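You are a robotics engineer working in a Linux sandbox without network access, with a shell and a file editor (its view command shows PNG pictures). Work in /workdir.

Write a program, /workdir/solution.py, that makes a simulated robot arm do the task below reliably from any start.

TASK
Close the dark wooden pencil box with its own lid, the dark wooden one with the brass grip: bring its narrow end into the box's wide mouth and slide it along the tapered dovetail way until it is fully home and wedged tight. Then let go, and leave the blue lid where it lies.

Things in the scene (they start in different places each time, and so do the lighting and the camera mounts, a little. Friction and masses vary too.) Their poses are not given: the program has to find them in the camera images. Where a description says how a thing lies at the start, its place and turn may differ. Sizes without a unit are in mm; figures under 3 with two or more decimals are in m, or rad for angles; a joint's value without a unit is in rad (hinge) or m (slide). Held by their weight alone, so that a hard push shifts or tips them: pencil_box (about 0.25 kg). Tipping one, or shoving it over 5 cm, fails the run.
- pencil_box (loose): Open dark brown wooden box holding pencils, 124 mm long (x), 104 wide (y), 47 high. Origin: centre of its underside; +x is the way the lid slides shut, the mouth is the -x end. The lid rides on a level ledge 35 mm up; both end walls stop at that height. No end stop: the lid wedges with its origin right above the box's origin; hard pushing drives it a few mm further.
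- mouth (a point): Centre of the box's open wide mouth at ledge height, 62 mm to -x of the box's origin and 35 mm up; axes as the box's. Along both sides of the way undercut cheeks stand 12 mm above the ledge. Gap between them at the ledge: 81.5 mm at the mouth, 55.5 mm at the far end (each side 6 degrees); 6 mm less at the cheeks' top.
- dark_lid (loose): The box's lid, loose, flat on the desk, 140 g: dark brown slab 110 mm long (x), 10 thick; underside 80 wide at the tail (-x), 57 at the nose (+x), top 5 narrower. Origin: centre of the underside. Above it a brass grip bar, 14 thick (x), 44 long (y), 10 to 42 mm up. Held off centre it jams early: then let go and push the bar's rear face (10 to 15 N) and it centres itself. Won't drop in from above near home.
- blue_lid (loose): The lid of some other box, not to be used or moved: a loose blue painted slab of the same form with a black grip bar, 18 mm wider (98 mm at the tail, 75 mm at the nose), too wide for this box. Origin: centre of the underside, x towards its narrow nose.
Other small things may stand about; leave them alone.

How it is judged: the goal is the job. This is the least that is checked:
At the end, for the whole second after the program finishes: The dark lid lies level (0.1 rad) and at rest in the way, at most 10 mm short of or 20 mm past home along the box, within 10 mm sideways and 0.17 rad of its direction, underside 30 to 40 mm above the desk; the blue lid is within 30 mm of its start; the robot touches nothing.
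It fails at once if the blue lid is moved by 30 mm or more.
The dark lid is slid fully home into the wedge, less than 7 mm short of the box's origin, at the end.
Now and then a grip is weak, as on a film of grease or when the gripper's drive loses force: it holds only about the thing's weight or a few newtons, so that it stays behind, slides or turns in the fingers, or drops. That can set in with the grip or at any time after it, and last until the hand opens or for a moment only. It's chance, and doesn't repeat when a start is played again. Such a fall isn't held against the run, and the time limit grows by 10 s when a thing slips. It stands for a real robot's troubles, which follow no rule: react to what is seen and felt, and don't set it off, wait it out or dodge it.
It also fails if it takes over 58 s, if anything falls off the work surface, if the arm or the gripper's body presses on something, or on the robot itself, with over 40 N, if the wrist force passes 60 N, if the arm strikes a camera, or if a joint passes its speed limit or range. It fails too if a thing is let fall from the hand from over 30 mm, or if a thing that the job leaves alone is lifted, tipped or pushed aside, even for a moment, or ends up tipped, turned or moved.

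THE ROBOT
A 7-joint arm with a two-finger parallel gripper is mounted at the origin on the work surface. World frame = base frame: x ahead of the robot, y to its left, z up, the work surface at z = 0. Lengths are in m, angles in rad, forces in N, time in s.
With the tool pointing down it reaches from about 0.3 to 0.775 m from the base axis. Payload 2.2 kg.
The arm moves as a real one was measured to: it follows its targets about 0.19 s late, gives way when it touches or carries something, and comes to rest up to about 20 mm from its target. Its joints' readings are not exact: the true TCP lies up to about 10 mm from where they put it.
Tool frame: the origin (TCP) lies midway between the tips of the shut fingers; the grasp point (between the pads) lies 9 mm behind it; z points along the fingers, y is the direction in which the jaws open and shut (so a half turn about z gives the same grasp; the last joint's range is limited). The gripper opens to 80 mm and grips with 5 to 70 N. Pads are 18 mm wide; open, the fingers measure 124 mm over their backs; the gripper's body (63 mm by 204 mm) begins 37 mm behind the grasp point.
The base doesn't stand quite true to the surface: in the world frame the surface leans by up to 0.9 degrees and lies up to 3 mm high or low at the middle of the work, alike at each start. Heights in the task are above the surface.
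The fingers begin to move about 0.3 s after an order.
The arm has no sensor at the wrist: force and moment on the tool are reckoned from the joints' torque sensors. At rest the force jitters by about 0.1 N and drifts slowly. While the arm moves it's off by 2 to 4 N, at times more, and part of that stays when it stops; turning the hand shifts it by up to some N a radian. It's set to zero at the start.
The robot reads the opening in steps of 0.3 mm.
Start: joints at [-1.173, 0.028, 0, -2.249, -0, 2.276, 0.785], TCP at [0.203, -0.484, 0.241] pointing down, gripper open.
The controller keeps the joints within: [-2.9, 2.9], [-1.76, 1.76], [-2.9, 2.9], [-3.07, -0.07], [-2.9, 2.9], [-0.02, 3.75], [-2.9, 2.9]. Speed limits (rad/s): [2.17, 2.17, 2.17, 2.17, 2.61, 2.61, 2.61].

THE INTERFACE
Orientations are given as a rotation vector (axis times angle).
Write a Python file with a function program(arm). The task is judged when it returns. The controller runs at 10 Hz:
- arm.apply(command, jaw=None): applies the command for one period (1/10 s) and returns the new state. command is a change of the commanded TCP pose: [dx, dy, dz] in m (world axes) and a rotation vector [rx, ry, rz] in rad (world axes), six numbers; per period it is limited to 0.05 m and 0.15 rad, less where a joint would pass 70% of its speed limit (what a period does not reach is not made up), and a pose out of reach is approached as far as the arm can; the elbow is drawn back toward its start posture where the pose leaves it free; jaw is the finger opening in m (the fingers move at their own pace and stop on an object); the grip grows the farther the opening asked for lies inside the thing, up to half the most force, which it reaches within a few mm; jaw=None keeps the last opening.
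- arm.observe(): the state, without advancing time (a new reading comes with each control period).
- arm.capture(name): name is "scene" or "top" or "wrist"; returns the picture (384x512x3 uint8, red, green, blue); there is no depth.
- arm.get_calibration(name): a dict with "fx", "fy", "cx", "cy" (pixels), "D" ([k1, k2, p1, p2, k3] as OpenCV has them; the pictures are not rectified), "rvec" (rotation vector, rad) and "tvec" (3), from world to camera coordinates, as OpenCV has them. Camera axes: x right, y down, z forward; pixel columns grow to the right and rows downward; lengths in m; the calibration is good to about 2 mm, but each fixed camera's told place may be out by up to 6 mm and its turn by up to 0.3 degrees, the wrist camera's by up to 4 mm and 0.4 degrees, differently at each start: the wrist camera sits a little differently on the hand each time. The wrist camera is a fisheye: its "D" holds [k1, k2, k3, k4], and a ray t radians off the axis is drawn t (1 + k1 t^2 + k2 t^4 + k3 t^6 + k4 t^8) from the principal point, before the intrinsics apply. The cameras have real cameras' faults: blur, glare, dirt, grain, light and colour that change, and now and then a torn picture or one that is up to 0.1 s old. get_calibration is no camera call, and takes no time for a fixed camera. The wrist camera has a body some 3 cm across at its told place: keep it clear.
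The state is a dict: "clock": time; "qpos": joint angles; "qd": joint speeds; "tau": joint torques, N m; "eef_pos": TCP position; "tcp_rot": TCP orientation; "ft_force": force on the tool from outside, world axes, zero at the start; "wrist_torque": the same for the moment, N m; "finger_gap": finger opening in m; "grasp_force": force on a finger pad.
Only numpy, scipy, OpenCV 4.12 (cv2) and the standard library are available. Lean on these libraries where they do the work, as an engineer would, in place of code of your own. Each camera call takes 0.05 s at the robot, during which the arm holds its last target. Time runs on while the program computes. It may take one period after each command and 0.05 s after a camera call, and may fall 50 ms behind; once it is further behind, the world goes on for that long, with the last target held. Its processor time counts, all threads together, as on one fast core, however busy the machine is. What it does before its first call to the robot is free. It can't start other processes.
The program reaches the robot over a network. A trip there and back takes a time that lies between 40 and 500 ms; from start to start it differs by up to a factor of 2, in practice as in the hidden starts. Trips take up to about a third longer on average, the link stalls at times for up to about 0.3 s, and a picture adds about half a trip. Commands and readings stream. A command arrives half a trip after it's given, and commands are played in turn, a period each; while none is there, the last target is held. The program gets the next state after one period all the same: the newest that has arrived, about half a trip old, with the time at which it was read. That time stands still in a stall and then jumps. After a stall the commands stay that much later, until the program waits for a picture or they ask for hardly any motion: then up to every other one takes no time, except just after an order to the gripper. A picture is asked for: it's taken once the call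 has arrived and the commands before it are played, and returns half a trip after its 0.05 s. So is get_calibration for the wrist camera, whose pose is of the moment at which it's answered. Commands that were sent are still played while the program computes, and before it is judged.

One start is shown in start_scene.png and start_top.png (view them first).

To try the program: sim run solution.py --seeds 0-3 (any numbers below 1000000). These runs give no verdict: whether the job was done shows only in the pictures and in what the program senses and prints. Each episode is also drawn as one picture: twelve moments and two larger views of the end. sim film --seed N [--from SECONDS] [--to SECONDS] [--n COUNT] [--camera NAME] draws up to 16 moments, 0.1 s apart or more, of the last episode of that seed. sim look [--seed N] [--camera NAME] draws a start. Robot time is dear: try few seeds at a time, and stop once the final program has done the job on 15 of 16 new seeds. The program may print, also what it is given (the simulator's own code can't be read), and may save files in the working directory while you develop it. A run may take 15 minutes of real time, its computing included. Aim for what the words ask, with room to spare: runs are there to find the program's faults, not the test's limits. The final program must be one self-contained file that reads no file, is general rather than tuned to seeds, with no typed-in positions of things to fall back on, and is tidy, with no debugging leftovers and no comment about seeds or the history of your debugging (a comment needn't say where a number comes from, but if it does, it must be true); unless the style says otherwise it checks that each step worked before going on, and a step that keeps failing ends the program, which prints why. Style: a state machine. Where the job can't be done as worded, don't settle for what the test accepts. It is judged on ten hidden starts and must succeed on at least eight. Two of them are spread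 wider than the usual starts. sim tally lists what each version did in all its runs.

View /workdir/start_scene.png

View /workdir/start_top.png

```bash
cd /workdir; ls -la; sim --help; sim run --help; sim look --help; sim film --help; nproc; python3 -c "import cv2,scipy,numpy;print(cv2.__version__,scipy.__version__,numpy.__version__)"; python3 -c "import matplotlib"
```

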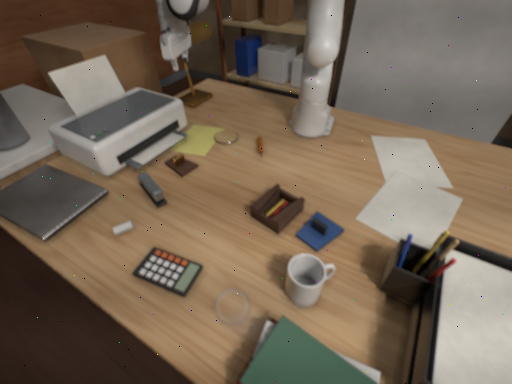

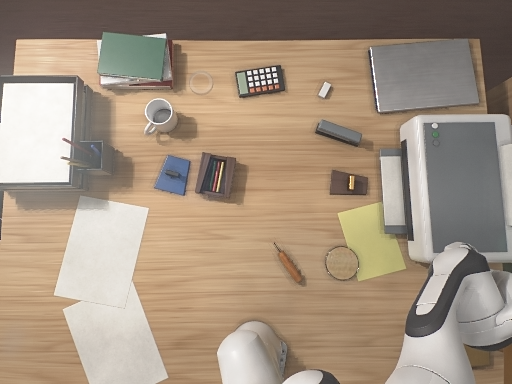

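```text
total 452
drwxr-xr-x  3 agent agent   4096 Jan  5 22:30 .
drwxr-xr-x 23 root  root    4096 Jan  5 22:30 ..
drwxr-xr-x  2 agent agent   4096 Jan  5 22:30 pics
-rw-r--r--  1 agent agent 215636 Jan  1  1970 start_scene.png
-rw-r--r--  1 agent agent 230801 Jan  1  1970 start_top.png
usage: sim [-h] {run,look,film,tally} ...

positional arguments:
  {run,look,film,tally}

options:
  -h, --help            show this help message and exit
usage: sim run [-h] [--seeds SEEDS] [--film] program

positional arguments:
  program

options:
  -h, --help     show this help message and exit
  --seeds SEEDS
  --film
usage: sim look [-h] [--seed SEED] [--camera CAMERA]

options:
  -h, --help       show this help message and exit
  --seed SEED
  --camera CAMERA
usage: sim film [-h] [--seed SEED] [--from START] [--to STOP] [--n N]
                [--camera CAMERA]

options:
  -h, --help       show this help message and exit
  --seed SEED
  --from START
  --to STOP
  --n N
  --camera CAMERA
4
4.12.0 1.16.1 2.3.5
Traceback (most recent call last):
  File "<string>", line 1, in <module>
    import matplotlib
ModuleNotFoundError: No module named 'matplotlib'
```

```bash
cd /workdir; for s in 0 1 2 3 4 5 6 7 8 9 10 11; do sim look --seed $s --camera top; done; sim look --seed 0 --camera wrist; ls pics; sim tally
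```

```text
picture: /workdir/pics/look_1.png
picture: /workdir/pics/look_2.png
picture: /workdir/pics/look_3.png
picture: /workdir/pics/look_4.png
picture: /workdir/pics/look_5.png
picture: /workdir/pics/look_6.png
picture: /workdir/pics/look_7.png
picture: /workdir/pics/look_8.png
picture: /workdir/pics/look_9.png
picture: /workdir/pics/look_10.png
picture: /workdir/pics/look_11.png
picture: /workdir/pics/look_12.png
picture: /workdir/pics/look_13.png
look_1.png
look_10.png
look_11.png
look_12.png
look_13.png
look_2.png
look_3.png
look_4.png
look_5.png
look_6.png
look_7.png
look_8.png
look_9.png
no runs yet
```

```bash
cd /workdir; cat > mont.py <<'E'
import sys,cv2,numpy as np
out,cols=sys.argv[1],int(sys.argv[2]); ims=[cv2.imread(f) for f in sys.argv[3:]]
h,w=ims[0].shape[:2]; ims=[cv2.resize(i,(w,h)) for i in ims]
while len(ims)%cols: ims.append(np.zeros_like(ims[0]))
cv2.imwrite(out,np.vstack([np.hstack(ims[i:i+cols]) for i in range(0,len(ims),cols)]))
print(h,w)
E
python3 mont.py m.png 3 pics/look_{1..12}.png
```

View /workdir/m.png

View /workdir/pics/look_13.png

```text
384 512
```

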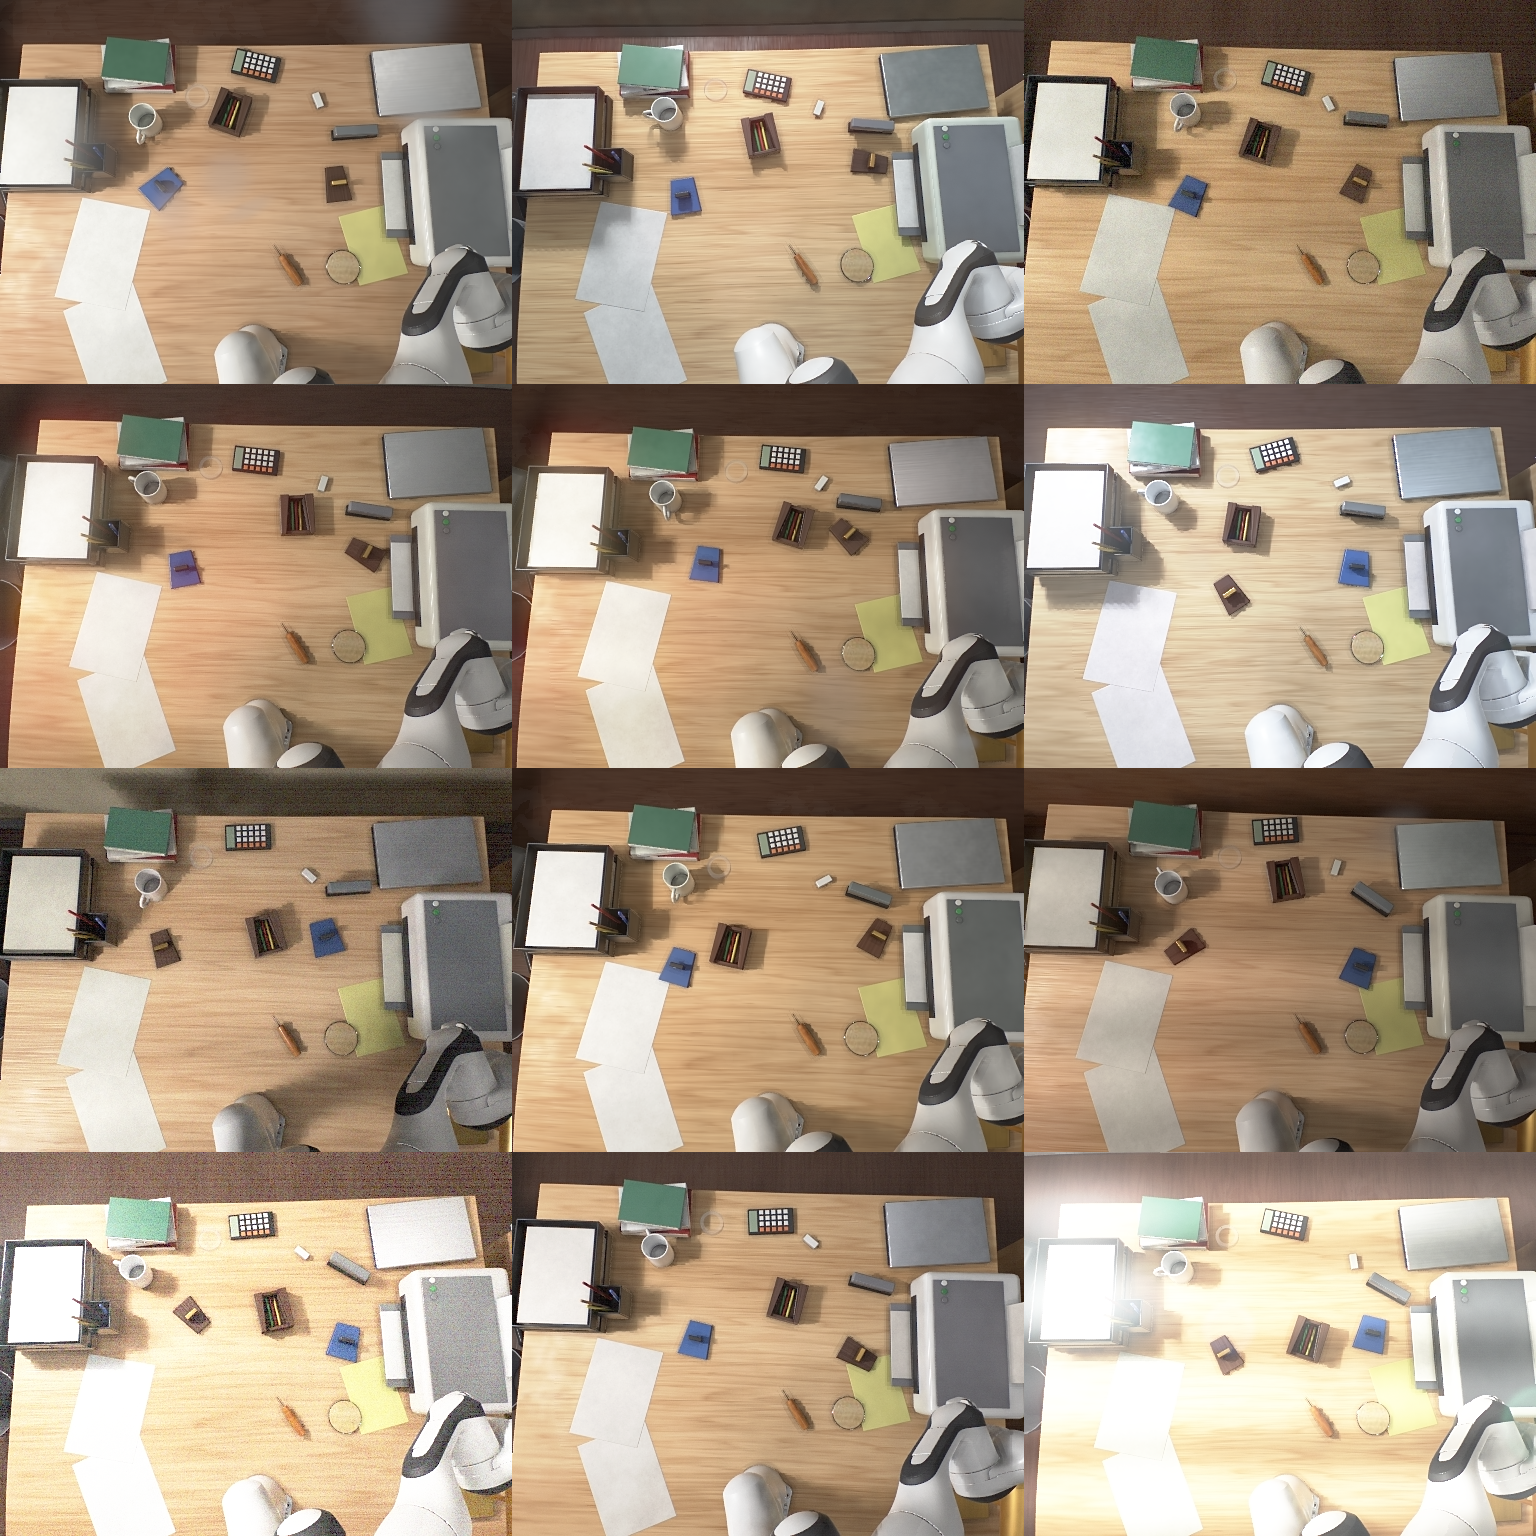

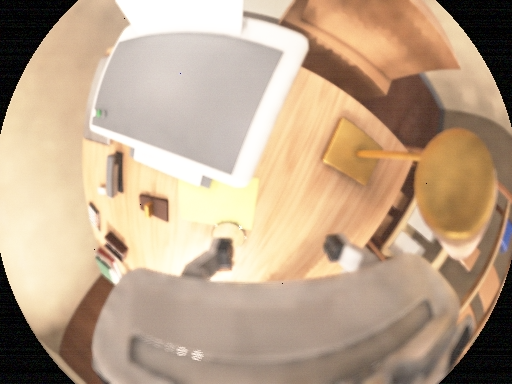

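```bash
cd /workdir; mkdir -p d; cat > p1.py <<'E'
import numpy as np, cv2, pickle, time
from scipy.spatial.transform import Rotation as R
np.set_printoptions(precision=4,suppress=True,linewidth=200)
def program(arm):
    rec=[]; log=[]
    s=arm.observe(); print(s)
    def snap(n,tag):
        t0=arm.observe()['clock']; im=arm.capture(n); t1=arm.observe()['clock']; c=arm.get_calibration(n); st=arm.observe()
        rec.append(dict(tag=tag,cam=n,im=im,cal=c,st=st)); print(tag,n,t0,t1,st['clock'])
        return c
    for n in ('top','scene','wrist'): print(snap(n,'start'))
    cmd=[np.array(s['eef_pos']),R.from_rotvec(s['tcp_rot'])]
    def go(p,yaw,T,hold=8):
        Rt=R.from_euler('z',yaw)*R.from_euler('x',np.pi); n=int(T*10)
        dp=np.array(p)-cmd[0]; dr=(Rt*cmd[1].inv()).as_rotvec(); u=np.linspace(0,1,n+1); u=np.diff(u*u*(3-2*u))
        for k in list(u)+[0]*hold:
            st=arm.apply(np.r_[dp*k,dr*k]); cmd[0]=cmd[0]+dp*k; cmd[1]=R.from_rotvec(dr*k)*cmd[1]; log.append((cmd[0],cmd[1].as_rotvec(),st))
        print('go',p,np.array(st['eef_pos'])-p,(R.from_rotvec(st['tcp_rot'])*Rt.inv()).as_rotvec(),st['ft_force'])
    go([.42,-.25,.25],-1.0,2); snap('wrist','a')
    go([.48,-.22,.12],-1.57,2); 
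    for n in ('wrist','top','scene'): snap(n,'b')
    go([.48,-.22,.12],0,2); snap('wrist','c')
    go([.55,.07,.14],0,2); snap('wrist','d')
    go([.62,.07,.12],0,1); snap('wrist','e')
    go([.62,.07,.12],-1.57,2); 
    for n in ('wrist','top','scene'): snap(n,'f')
    go([.62,.07,.12],1.57,3); snap('wrist','g')
    for i in range(1,6): go([.62+.002*i,.07,.12],1.57,.2,6)
    for i in range(1,6): go([.63,.07+.002*i,.12],1.57,.2,6)
    for i in range(1,6): go([.63,.08,.12-.002*i],1.57,.2,6)
    for i in range(1,6): go([.63-.002*i,.08-.002*i,.11+.002*i],1.57,.2,6)
    pickle.dump((rec,log),open('d/p1.pkl','wb'))
E
sim run p1.py --seeds 0
```

```text
seed 0: ran (39.94 s)
  peaks (forces smoothed over 0.04 s; joint_speed as a share of its limit): {'wrist_N': 0.78, 'joint_speed': 0.54}
  printed:
    {'clock': 0.0, 'qpos': array([-1.1731,  0.0324,  0.0001, -2.248 , -0.    ,  2.2763,  0.7854]), 'qd': array([-0.0023, -0.0012, -0.0022, -0.0007,  0.0008,  0.0037,  0.0003]), 'tau': array([ -0.1374, -29.7218,  -0.0372,  21.3061,   0.4722,   2.4073,  -0.0356]), 'eef_pos': array([ 0.2033, -0.4839,  0.239 ]), 'tcp_rot': array([-2.6147,  1.7375,  0.0053]), 'ft_force': array([0., 0., 0.]), 'wrist_torque': array([-0.0023, -0.0015, -0.0035]), 'grasp_force': 0.0, 'finger_gap': 0.080496}
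    start top 0.0 0.125 0.125
    {'fx': 388.0, 'fy': 388.0, 'cx': 248.3, 'cy': 175.1, 'D': array([ 0.16, -0.22,  0.  ,  0.  ,  0.  ]), 'rvec': array([ 2.1212, -2.1387,  0.1665]), 'tvec': array([0.0195, 0.5096, 1.1405])}
    start scene 0.125 0.2667 0.2667
    {'fx': 265.7422222222222, 'fy': 265.7422222222222, 'cx': 255.5, 'cy': 191.5, 'D': array([ 0.001 , -0.0002,  0.    ,  0.    ,  0.    ]), 'rvec': array([ 1.2297,  2.3216, -0.9016]), 'tvec': array([ 0.2487, -0.2805,  1.1304])}
    start wrist 0.2667 0.45 0.525
    {'fx': 143.168, 'fy': 143.168, 'cx': 255.89466666666667, 'cy': 192.58266666666665, 'D': array([ 0.0711, -0.028 ,  0.0031, -0.0004]), 'rvec': array([-0.5959,  2.9582,  0.557 ]), 'tvec': array([0.0196, 0.4429, 0.5286])}
    go [0.42, -0.25, 0.25] [-0.003  -0.0013 -0.0041] [0.0005 0.0089 0.0197] [-0.9717  0.1997 -1.1329]
    a wrist 3.3333 3.4917 3.5583
    go [0.48, -0.22, 0.12] [-0.0065  0.0013  0.0001] [0.0109 0.0172 0.016 ] [ 2.1433  0.1425 -1.2922]
    b wrist 6.35 6.525 6.5917
    b top 6.5917 6.75 6.75
    b scene 6.75 6.9 6.9
    go [0.48, -0.22, 0.12] [-0.0049  0.0016  0.0014] [ 0.0064  0.0121 -0.014 ] [-7.626  -3.6247 -0.2399]
    c wrist 9.7 9.8833 9.9583
    go [0.55, 0.07, 0.14] [-0.0019 -0.0015 -0.0012] [ 0.0048 -0.0183  0.0153] [-6.5596 -1.3241 -0.6026]
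    d wrist 12.7667 12.925 13.0
    go [0.62, 0.07, 0.12] [-0.0012 -0.0014 -0.0021] [-0.0048 -0.0198 -0.001 ] [-7.458  -3.0048 -0.9006]
    e wrist 14.8 14.9667 15.05
    go [0.62, 0.07, 0.12] [-0.0033 -0.0011 -0.0022] [-0.0072 -0.0083  0.0191] [ 0.671  -0.7157 -1.6938]
    f wrist 17.85 18.0083 18.1
    f top 18.1 18.2583 18.2583
    f scene 18.2583 18.4083 18.4083
    go [0.62, 0.07, 0.12] [-0.0016 -0.0006 -0.0032] [ 0.0038 -0.0106 -0.0393] [ -5.3462 -10.0343  -1.0166]
    g wrist 22.15 22.4667 22.55
    go [0.622, 0.07, 0.12] [-0.0012 -0.0004 -0.0037] [ 0.0027 -0.0101 -0.0389] [ -5.4801 -10.4763  -0.6794]
    go [0.624, 0.07, 0.12] [-0.0012 -0.0005 -0.0031] [ 0.0022 -0.0118 -0.039 ] [ -5.6036 -11.199   -1.5586]
    go [0.626, 0.07, 0.12] [-0.0015 -0.0006 -0.0023] [ 0.0019 -0.0141 -0.039 ] [ -6.3543 -10.7473  -1.0146]
    go [0.628, 0.07, 0.12] [-0.0021 -0.0007 -0.0012] [ 0.0014 -0.0149 -0.0391] [ -6.0789 -10.9934  -0.1086]
    go [0.63, 0.07, 0.12] [-0.0022 -0.0008 -0.0013] [ 0.0012 -0.0148 -0.0391] [ -6.6853 -11.6589  -0.3834]
    go [0.63, 0.07200000000000001, 0.12] [-0.0021 -0.0004 -0.0014] [ 0.0013 -0.0147 -0.038 ] [ -5.401 -11.375  -1.395]
    go [0.63, 0.07400000000000001, 0.12] [-0.0021 -0.0005 -0.0014] [ 0.0014 -0.0147 -0.0375] [ -6.0105 -10.8932  -0.8949]
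    go [0.63, 0.07600000000000001, 0.12] [-0.0021 -0.0005 -0.0014] [ 0.0014 -0.0147 -0.0371] [ -5.5483 -10.1383  -0.438 ]
    go [0.63, 0.07800000000000001, 0.12] [-0.0021 -0.0005 -0.0014] [ 0.0014 -0.0147 -0.0365] [ -5.6277 -10.5591  -1.4643]
    go [0.63, 0.08, 0.12] [-0.0021 -0.0007 -0.0014] [ 0.0016 -0.0146 -0.0352] [ -4.9486 -10.603   -0.8924]
    go [0.63, 0.08, 0.118] [-0.0024 -0.0009 -0.0014] [ 0.0011 -0.0118 -0.0363] [ -4.6569 -10.9414  -0.4969]
    go [0.63, 0.08, 0.11599999999999999] [-0.0028 -0.0009 -0.0013] [ 0.0007 -0.0092 -0.0369] [ -4.2458 -10.9563  -0.1447]
    go [0.63, 0.08, 0.11399999999999999] [-0.0031 -0.0009 -0.0011] [ 0.0003 -0.0067 -0.0374] [ -5.3508 -11.697    0.4535]
    go [0.63, 0.08, 0.11199999999999999] [-0.0035 -0.0009 -0.0009] [-0.0001 -0.0042 -0.0377] [ -5.232  -10.7965  -0.1243]
    go [0.63, 0.08, 0.11] [-0.0038 -0.001  -0.0008] [-0.0005 -0.0017 -0.0379] [ -4.9171 -11.1889   0.2458]
    go [0.628, 0.078, 0.112] [-0.0015 -0.0005 -0.0027] [-0.0013 -0.0019 -0.0387] [ -4.5769 -10.627   -0.6186]
    go [0.626, 0.076, 0.114] [ 0.0006  0.0001 -0.0047] [-0.002  -0.002  -0.0385] [ -5.728  -11.0117   0.0169]
    go [0.624, 0.074, 0.116] [ 0.0028  0.0007 -0.0067] [-0.0027 -0.0021 -0.0382] [ -6.1181 -10.4573  -0.0162]
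    go [0.622, 0.07200000000000001, 0.118] [ 0.0053  0.0013 -0.0078] [-0.0033 -0.0036 -0.038 ] [ -5.4471 -11.704    0.017 ]
    go [0.62, 0.07, 0.12] [ 0.0083  0.0019 -0.0075] [-0.0036 -0.0073 -0.0378] [ -3.9959 -12.0573  -0.3689]
seed 0 drawn, picture: /workdir/pics/film_1_0.png
1 run
```

```bash
cd /workdir; cat > a1.py <<'E'
import pickle,cv2,numpy as np
from scipy.spatial.transform import Rotation as R
np.set_printoptions(precision=4,suppress=True,linewidth=200)
rec,log=pickle.load(open('d/p1.pkl','rb'))
ims=[]
for r in rec:
    c=r['cal'];Rc=R.from_rotvec(c['rvec']).inv();pc=-Rc.apply(c['tvec'])
    if r['cam']=='wrist':
        Rt=R.from_rotvec(r['st']['tcp_rot']);print(r['tag'],Rt.inv().apply(pc-r['st']['eef_pos']),(Rt.inv()*Rc).as_rotvec(),(Rt.inv()*Rc).as_matrix()[:,2],r['st']['qpos'])
        if r['tag'] in 'bcdefg': ims.append(cv2.resize(r['im'][...,::-1],None,fx=1.7,fy=1.7,interpolation=cv2.INTER_CUBIC))
    else: print(r['cam'],pc)
cv2.imwrite('m.png',np.vstack([np.hstack(ims[i:i+2]) for i in (0,2,4)]))
for l in log[:60]: print(round(l[2]['clock'],2),l[0],l[2]['eef_pos']-l[0],l[2]['ft_force'],l[2]['wrist_torque'])
E
python3 a1.py
```

View /workdir/m.png

View /workdir/pics/film_1_0.png

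```text
top [0.314  0.0041 1.2092]
scene [0.9571 0.3253 0.6296]
start [ 0.0795 -0.0194 -0.0926] [-0.2888 -0.2889  1.5516] [-0.3599 -0.0001  0.933 ] [-1.1731  0.0324  0.0001 -2.2479  0.      2.2763  0.7854]
a [ 0.0795 -0.0194 -0.0926] [-0.2887 -0.2889  1.5516] [-0.3599 -0.0002  0.933 ] [-0.7349 -0.0843  0.1928 -2.3667  0.0172  2.2763  1.2113]
b [ 0.0795 -0.0194 -0.0926] [-0.2887 -0.2889  1.5516] [-0.3599 -0.0002  0.933 ] [-0.5132  0.2559  0.0781 -2.31   -0.0336  2.5445  1.9295]
top [0.314  0.0041 1.2092]
scene [0.9571 0.3253 0.6296]
c [ 0.0795 -0.0194 -0.0926] [-0.2887 -0.2889  1.5516] [-0.3599 -0.0002  0.933 ] [-0.5903  0.2569  0.1551 -2.3099 -0.075   2.549   0.4199]
d [ 0.0795 -0.0194 -0.0926] [-0.2887 -0.2889  1.5516] [-0.3599 -0.0002  0.933 ] [-0.0285  0.2771  0.1511 -2.227  -0.0715  2.5186  0.9435]
e [ 0.0795 -0.0194 -0.0926] [-0.2887 -0.2889  1.5516] [-0.3598 -0.0002  0.933 ] [ 0.0434  0.482   0.071  -1.9577 -0.0638  2.4566  0.9435]
f [ 0.0795 -0.0194 -0.0927] [-0.2886 -0.2887  1.5515] [-0.3597 -0.0001  0.9331] [ 0.2473  0.4853 -0.1399 -1.9548  0.0966  2.441   2.3886]
top [0.314  0.0041 1.2092]
scene [0.9571 0.3253 0.6296]
g [ 0.0795 -0.0194 -0.0926] [-0.2888 -0.2889  1.5517] [-0.3599 -0.0001  0.933 ] [-0.0948  0.4993  0.2158 -1.9461 -0.1566  2.439  -0.5318]
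0.63 [ 0.2049 -0.4822  0.2391] [-0.0016 -0.0017 -0.0001] [-0.0329 -0.1772 -0.0413] [-0.032   0.0123 -0.0134]
0.73 [ 0.2094 -0.4773  0.2393] [-0.0061 -0.0065 -0.0003] [-0.0452 -0.1007 -0.0274] [-0.0253 -0.0031 -0.0071]
0.83 [ 0.2165 -0.4697  0.2397] [-0.0131 -0.0142 -0.0007] [-0.2497 -0.1767  0.2478] [-0.0142  0.0173 -0.0081]
0.93 [ 0.2259 -0.4596  0.2401] [-0.021  -0.0237 -0.0012] [-0.5728 -0.7266 -0.2424] [-0.099   0.0698 -0.021 ]
1.03 [ 0.2372 -0.4473  0.2407] [-0.0273 -0.0331 -0.0024] [-0.4469 -0.0189  0.1665] [0.0149 0.0431 0.0229]
1.13 [ 0.2501 -0.4334  0.2414] [-0.0314 -0.041  -0.0047] [-1.114   0.0861 -1.2739] [0.0153 0.2222 0.0328]
1.23 [ 0.2644 -0.418   0.2421] [-0.0338 -0.0468 -0.0068] [-0.6101 -1.1576 -1.1471] [-0.1903  0.118  -0.0258]
1.33 [ 0.2796 -0.4016  0.2429] [-0.0351 -0.0507 -0.0079] [-1.6556 -0.2036 -0.135 ] [-0.0255  0.2353  0.0253]
1.43 [ 0.2955 -0.3844  0.2437] [-0.036  -0.0531 -0.0078] [-1.2536  0.4297 -0.372 ] [0.0869 0.2107 0.0581]
1.52 [ 0.3117 -0.3669  0.2445] [-0.038  -0.0557 -0.0074] [-1.2264 -0.2294  0.4364] [-0.0448  0.1571  0.0116]
1.63 [ 0.3279 -0.3495  0.2453] [-0.037  -0.0543 -0.0065] [-0.3914 -0.234  -0.4339] [-0.0438  0.0766  0.0026]
1.73 [ 0.3437 -0.3323  0.2461] [-0.0366 -0.0533 -0.0059] [-0.5045  0.3707 -1.2531] [0.0313 0.129  0.0248]
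1.83 [ 0.359  -0.3159  0.2469] [-0.0355 -0.0513 -0.0054] [-1.2631  0.5686 -0.4733] [0.0788 0.219  0.0425]
1.93 [ 0.3732 -0.3005  0.2476] [-0.0338 -0.0486 -0.0051] [-0.9562  0.7715 -0.4429] [0.0999 0.1832 0.0609]
2.03 [ 0.3861 -0.2865  0.2483] [-0.0313 -0.045  -0.0048] [-1.5117  1.1629 -1.2317] [0.16   0.3219 0.0781]
2.12 [ 0.3975 -0.2743  0.2489] [-0.0292 -0.0421 -0.0046] [-1.9472  0.4514 -2.1151] [0.0303 0.4044 0.067 ]
2.23 [ 0.4068 -0.2642  0.2493] [-0.0256 -0.0365 -0.0048] [-2.8707  0.3997 -0.8202] [0.0261 0.5081 0.0699]
2.33 [ 0.4139 -0.2565  0.2497] [-0.021  -0.0287 -0.0053] [-1.2178  0.4642 -1.403 ] [0.0087 0.2697 0.0293]
2.43 [ 0.4184 -0.2517  0.2499] [-0.0168 -0.0212 -0.0056] [-1.8939  0.8282 -0.2445] [0.1179 0.3262 0.0616]
2.52 [ 0.42 -0.25  0.25] [-0.0122 -0.0136 -0.0056] [-1.1628  0.2475 -0.5177] [0.0198 0.1901 0.0217]
2.63 [ 0.42 -0.25  0.25] [-0.0069 -0.006  -0.0052] [-0.5538  0.5298 -0.8284] [0.0368 0.1052 0.0117]
2.73 [ 0.42 -0.25  0.25] [-0.0039 -0.0021 -0.0047] [-1.6082  0.1386 -1.5068] [-0.0293  0.327   0.0294]
2.83 [ 0.42 -0.25  0.25] [-0.0027 -0.0005 -0.0044] [-1.7982  0.1649 -0.9007] [-0.0079  0.3394  0.0347]
2.93 [ 0.42 -0.25  0.25] [-0.0026 -0.0004 -0.0044] [-1.621   0.0934 -0.9496] [0.0012 0.3048 0.037 ]
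3.03 [ 0.42 -0.25  0.25] [-0.0029 -0.001  -0.0043] [-1.3428  0.2149 -1.2174] [0.0375 0.265  0.0359]
3.13 [ 0.42 -0.25  0.25] [-0.0031 -0.0014 -0.0042] [-0.9033  0.1345 -1.484 ] [0.0004 0.1679 0.0262]
3.23 [ 0.42 -0.25  0.25] [-0.0031 -0.0014 -0.0042] [-0.8528  0.0194 -1.3212] [-0.0094  0.163   0.0205]
3.33 [ 0.42 -0.25  0.25] [-0.003  -0.0013 -0.0041] [-0.9717  0.1997 -1.1329] [0.0239 0.1889 0.0285]
3.66 [ 0.4204 -0.2498  0.2491] [-0.0032 -0.0012 -0.003 ] [-1.5584  0.2163 -1.2006] [0.0159 0.2977 0.0492]
3.76 [ 0.4217 -0.2492  0.2464] [-0.0045 -0.0017 -0.0003] [-1.6534  0.3475 -1.2407] [0.0395 0.3063 0.0555]
3.86 [ 0.4236 -0.2482  0.2421] [-0.0063 -0.0026  0.004 ] [-1.8633 -0.1893 -0.8561] [-0.0412  0.3264  0.044 ]
3.96 [ 0.4262 -0.2469  0.2365] [-0.0086 -0.0033  0.0096] [-2.2989  0.1852 -0.5321] [0.0312 0.4064 0.0579]
4.06 [ 0.4294 -0.2453  0.2297] [-0.0111 -0.0035  0.0156] [-2.3099  1.5274 -0.1607] [0.2646 0.3832 0.1206]
4.16 [ 0.433  -0.2435  0.2219] [-0.013  -0.0034  0.0207] [-1.5421  1.2647  0.1023] [0.2274 0.2367 0.0959]
4.25 [ 0.4369 -0.2415  0.2134] [-0.0143 -0.0036  0.0249] [-0.0425  0.1178  0.372 ] [ 0.0185 -0.0309  0.0163]
4.36 [ 0.4411 -0.2394  0.2042] [-0.0146 -0.0034  0.0266] [-2.0244 -0.2133 -2.004 ] [-0.0761  0.413   0.0262]
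4.46 [ 0.4455 -0.2372  0.1947] [-0.0152 -0.0035  0.0276] [-0.1727 -0.1299  0.1438] [-0.0386 -0.0029 -0.0046]
4.56 [ 0.45  -0.235  0.185] [-0.0158 -0.0036  0.028 ] [-0.7117  0.5067 -0.5071] [0.0479 0.1277 0.0438]
4.66 [ 0.4545 -0.2328  0.1753] [-0.0166 -0.0035  0.0279] [-1.3024  0.1023 -0.7979] [0.0096 0.2294 0.0227]
4.76 [ 0.4589 -0.2306  0.1658] [-0.0173 -0.0031  0.0273] [ 0.5217 -0.3449 -1.6371] [-0.0784 -0.053  -0.014 ]
4.86 [ 0.4631 -0.2285  0.1566] [-0.0181 -0.0024  0.0264] [-0.2217 -0.6715 -0.9809] [-0.1351  0.0435 -0.0264]
4.96 [ 0.467  -0.2265  0.1481] [-0.0185 -0.0017  0.0251] [-0.8149  0.3515 -1.5692] [0.0312 0.1679 0.0213]
5.06 [ 0.4706 -0.2247  0.1403] [-0.0183 -0.0012  0.0237] [ 1.4359 -0.5384 -0.2483] [-0.1069 -0.2891 -0.0234]
5.16 [ 0.4738 -0.2231  0.1335] [-0.0174 -0.0007  0.0217] [-0.6959 -0.8004 -0.2584] [-0.1544  0.0643 -0.0469]
5.26 [ 0.4764 -0.2218  0.1279] [-0.0162 -0.0002  0.0191] [ 0.8739 -1.1157  0.0746] [-0.2027 -0.1993 -0.0555]
5.35 [ 0.4783 -0.2208  0.1236] [-0.0149  0.0003  0.0163] [ 0.8212  0.3482 -0.6118] [ 0.026  -0.1451 -0.0015]
5.45 [ 0.4796 -0.2202  0.1209] [-0.0131  0.001   0.0123] [ 1.2132 -1.1181 -0.1676] [-0.214  -0.2536 -0.0576]
5.56 [ 0.48 -0.22  0.12] [-0.0107  0.0019  0.0072] [ 1.2905 -0.4686 -0.8876] [-0.1186 -0.2317 -0.0314]
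5.66 [ 0.48 -0.22  0.12] [-0.0088  0.0025  0.0032] [ 1.3735 -0.7489 -0.9386] [-0.1605 -0.2509 -0.0277]
5.76 [ 0.48 -0.22  0.12] [-0.0075  0.0027  0.0007] [ 1.8962 -0.5341 -0.8345] [-0.1085 -0.3492 -0.018 ]
5.86 [ 0.48 -0.22  0.12] [-0.0069  0.0025 -0.0002] [ 1.9228 -0.0055 -0.9577] [-0.0259 -0.3499  0.0088]
5.96 [ 0.48 -0.22  0.12] [-0.0066  0.002  -0.0001] [ 1.8913 -0.7538 -0.8274] [-0.1582 -0.361  -0.0248]
6.06 [ 0.48 -0.22  0.12] [-0.0065  0.0016  0.0001] [ 1.8468 -0.1393 -0.941 ] [-0.0409 -0.3301  0.0093]
6.16 [ 0.48 -0.22  0.12] [-0.0065  0.0014  0.0001] [ 1.8379  0.1428 -1.2884] [ 0.017  -0.3236  0.0217]
6.26 [ 0.48 -0.22  0.12] [-0.0065  0.0013  0.0001] [ 2.0635 -0.0974 -1.4952] [-0.0301 -0.3632  0.0087]
6.35 [ 0.48 -0.22  0.12] [-0.0065  0.0013  0.0001] [ 2.1433  0.1425 -1.2922] [ 0.0071 -0.3748  0.022 ]
7.0 [ 0.48 -0.22  0.12] [-0.0065  0.0012  0.    ] [ 1.8515  0.3902 -1.1906] [ 0.0486 -0.3309  0.0201]
7.1 [ 0.48 -0.22  0.12] [-0.0065  0.0012  0.    ] [ 1.8513  0.341  -1.2496] [ 0.0516 -0.3361  0.0299]
7.21 [ 0.48 -0.22  0.12] [-0.0064  0.0014  0.    ] [ 1.9375  0.4399 -1.3589] [ 0.0773 -0.3455  0.0276]
7.31 [ 0.48 -0.22  0.12] [-0.0061  0.0021  0.    ] [ 2.2555 -0.4481 -1.567 ] [-0.0739 -0.3828 -0.0234]
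```

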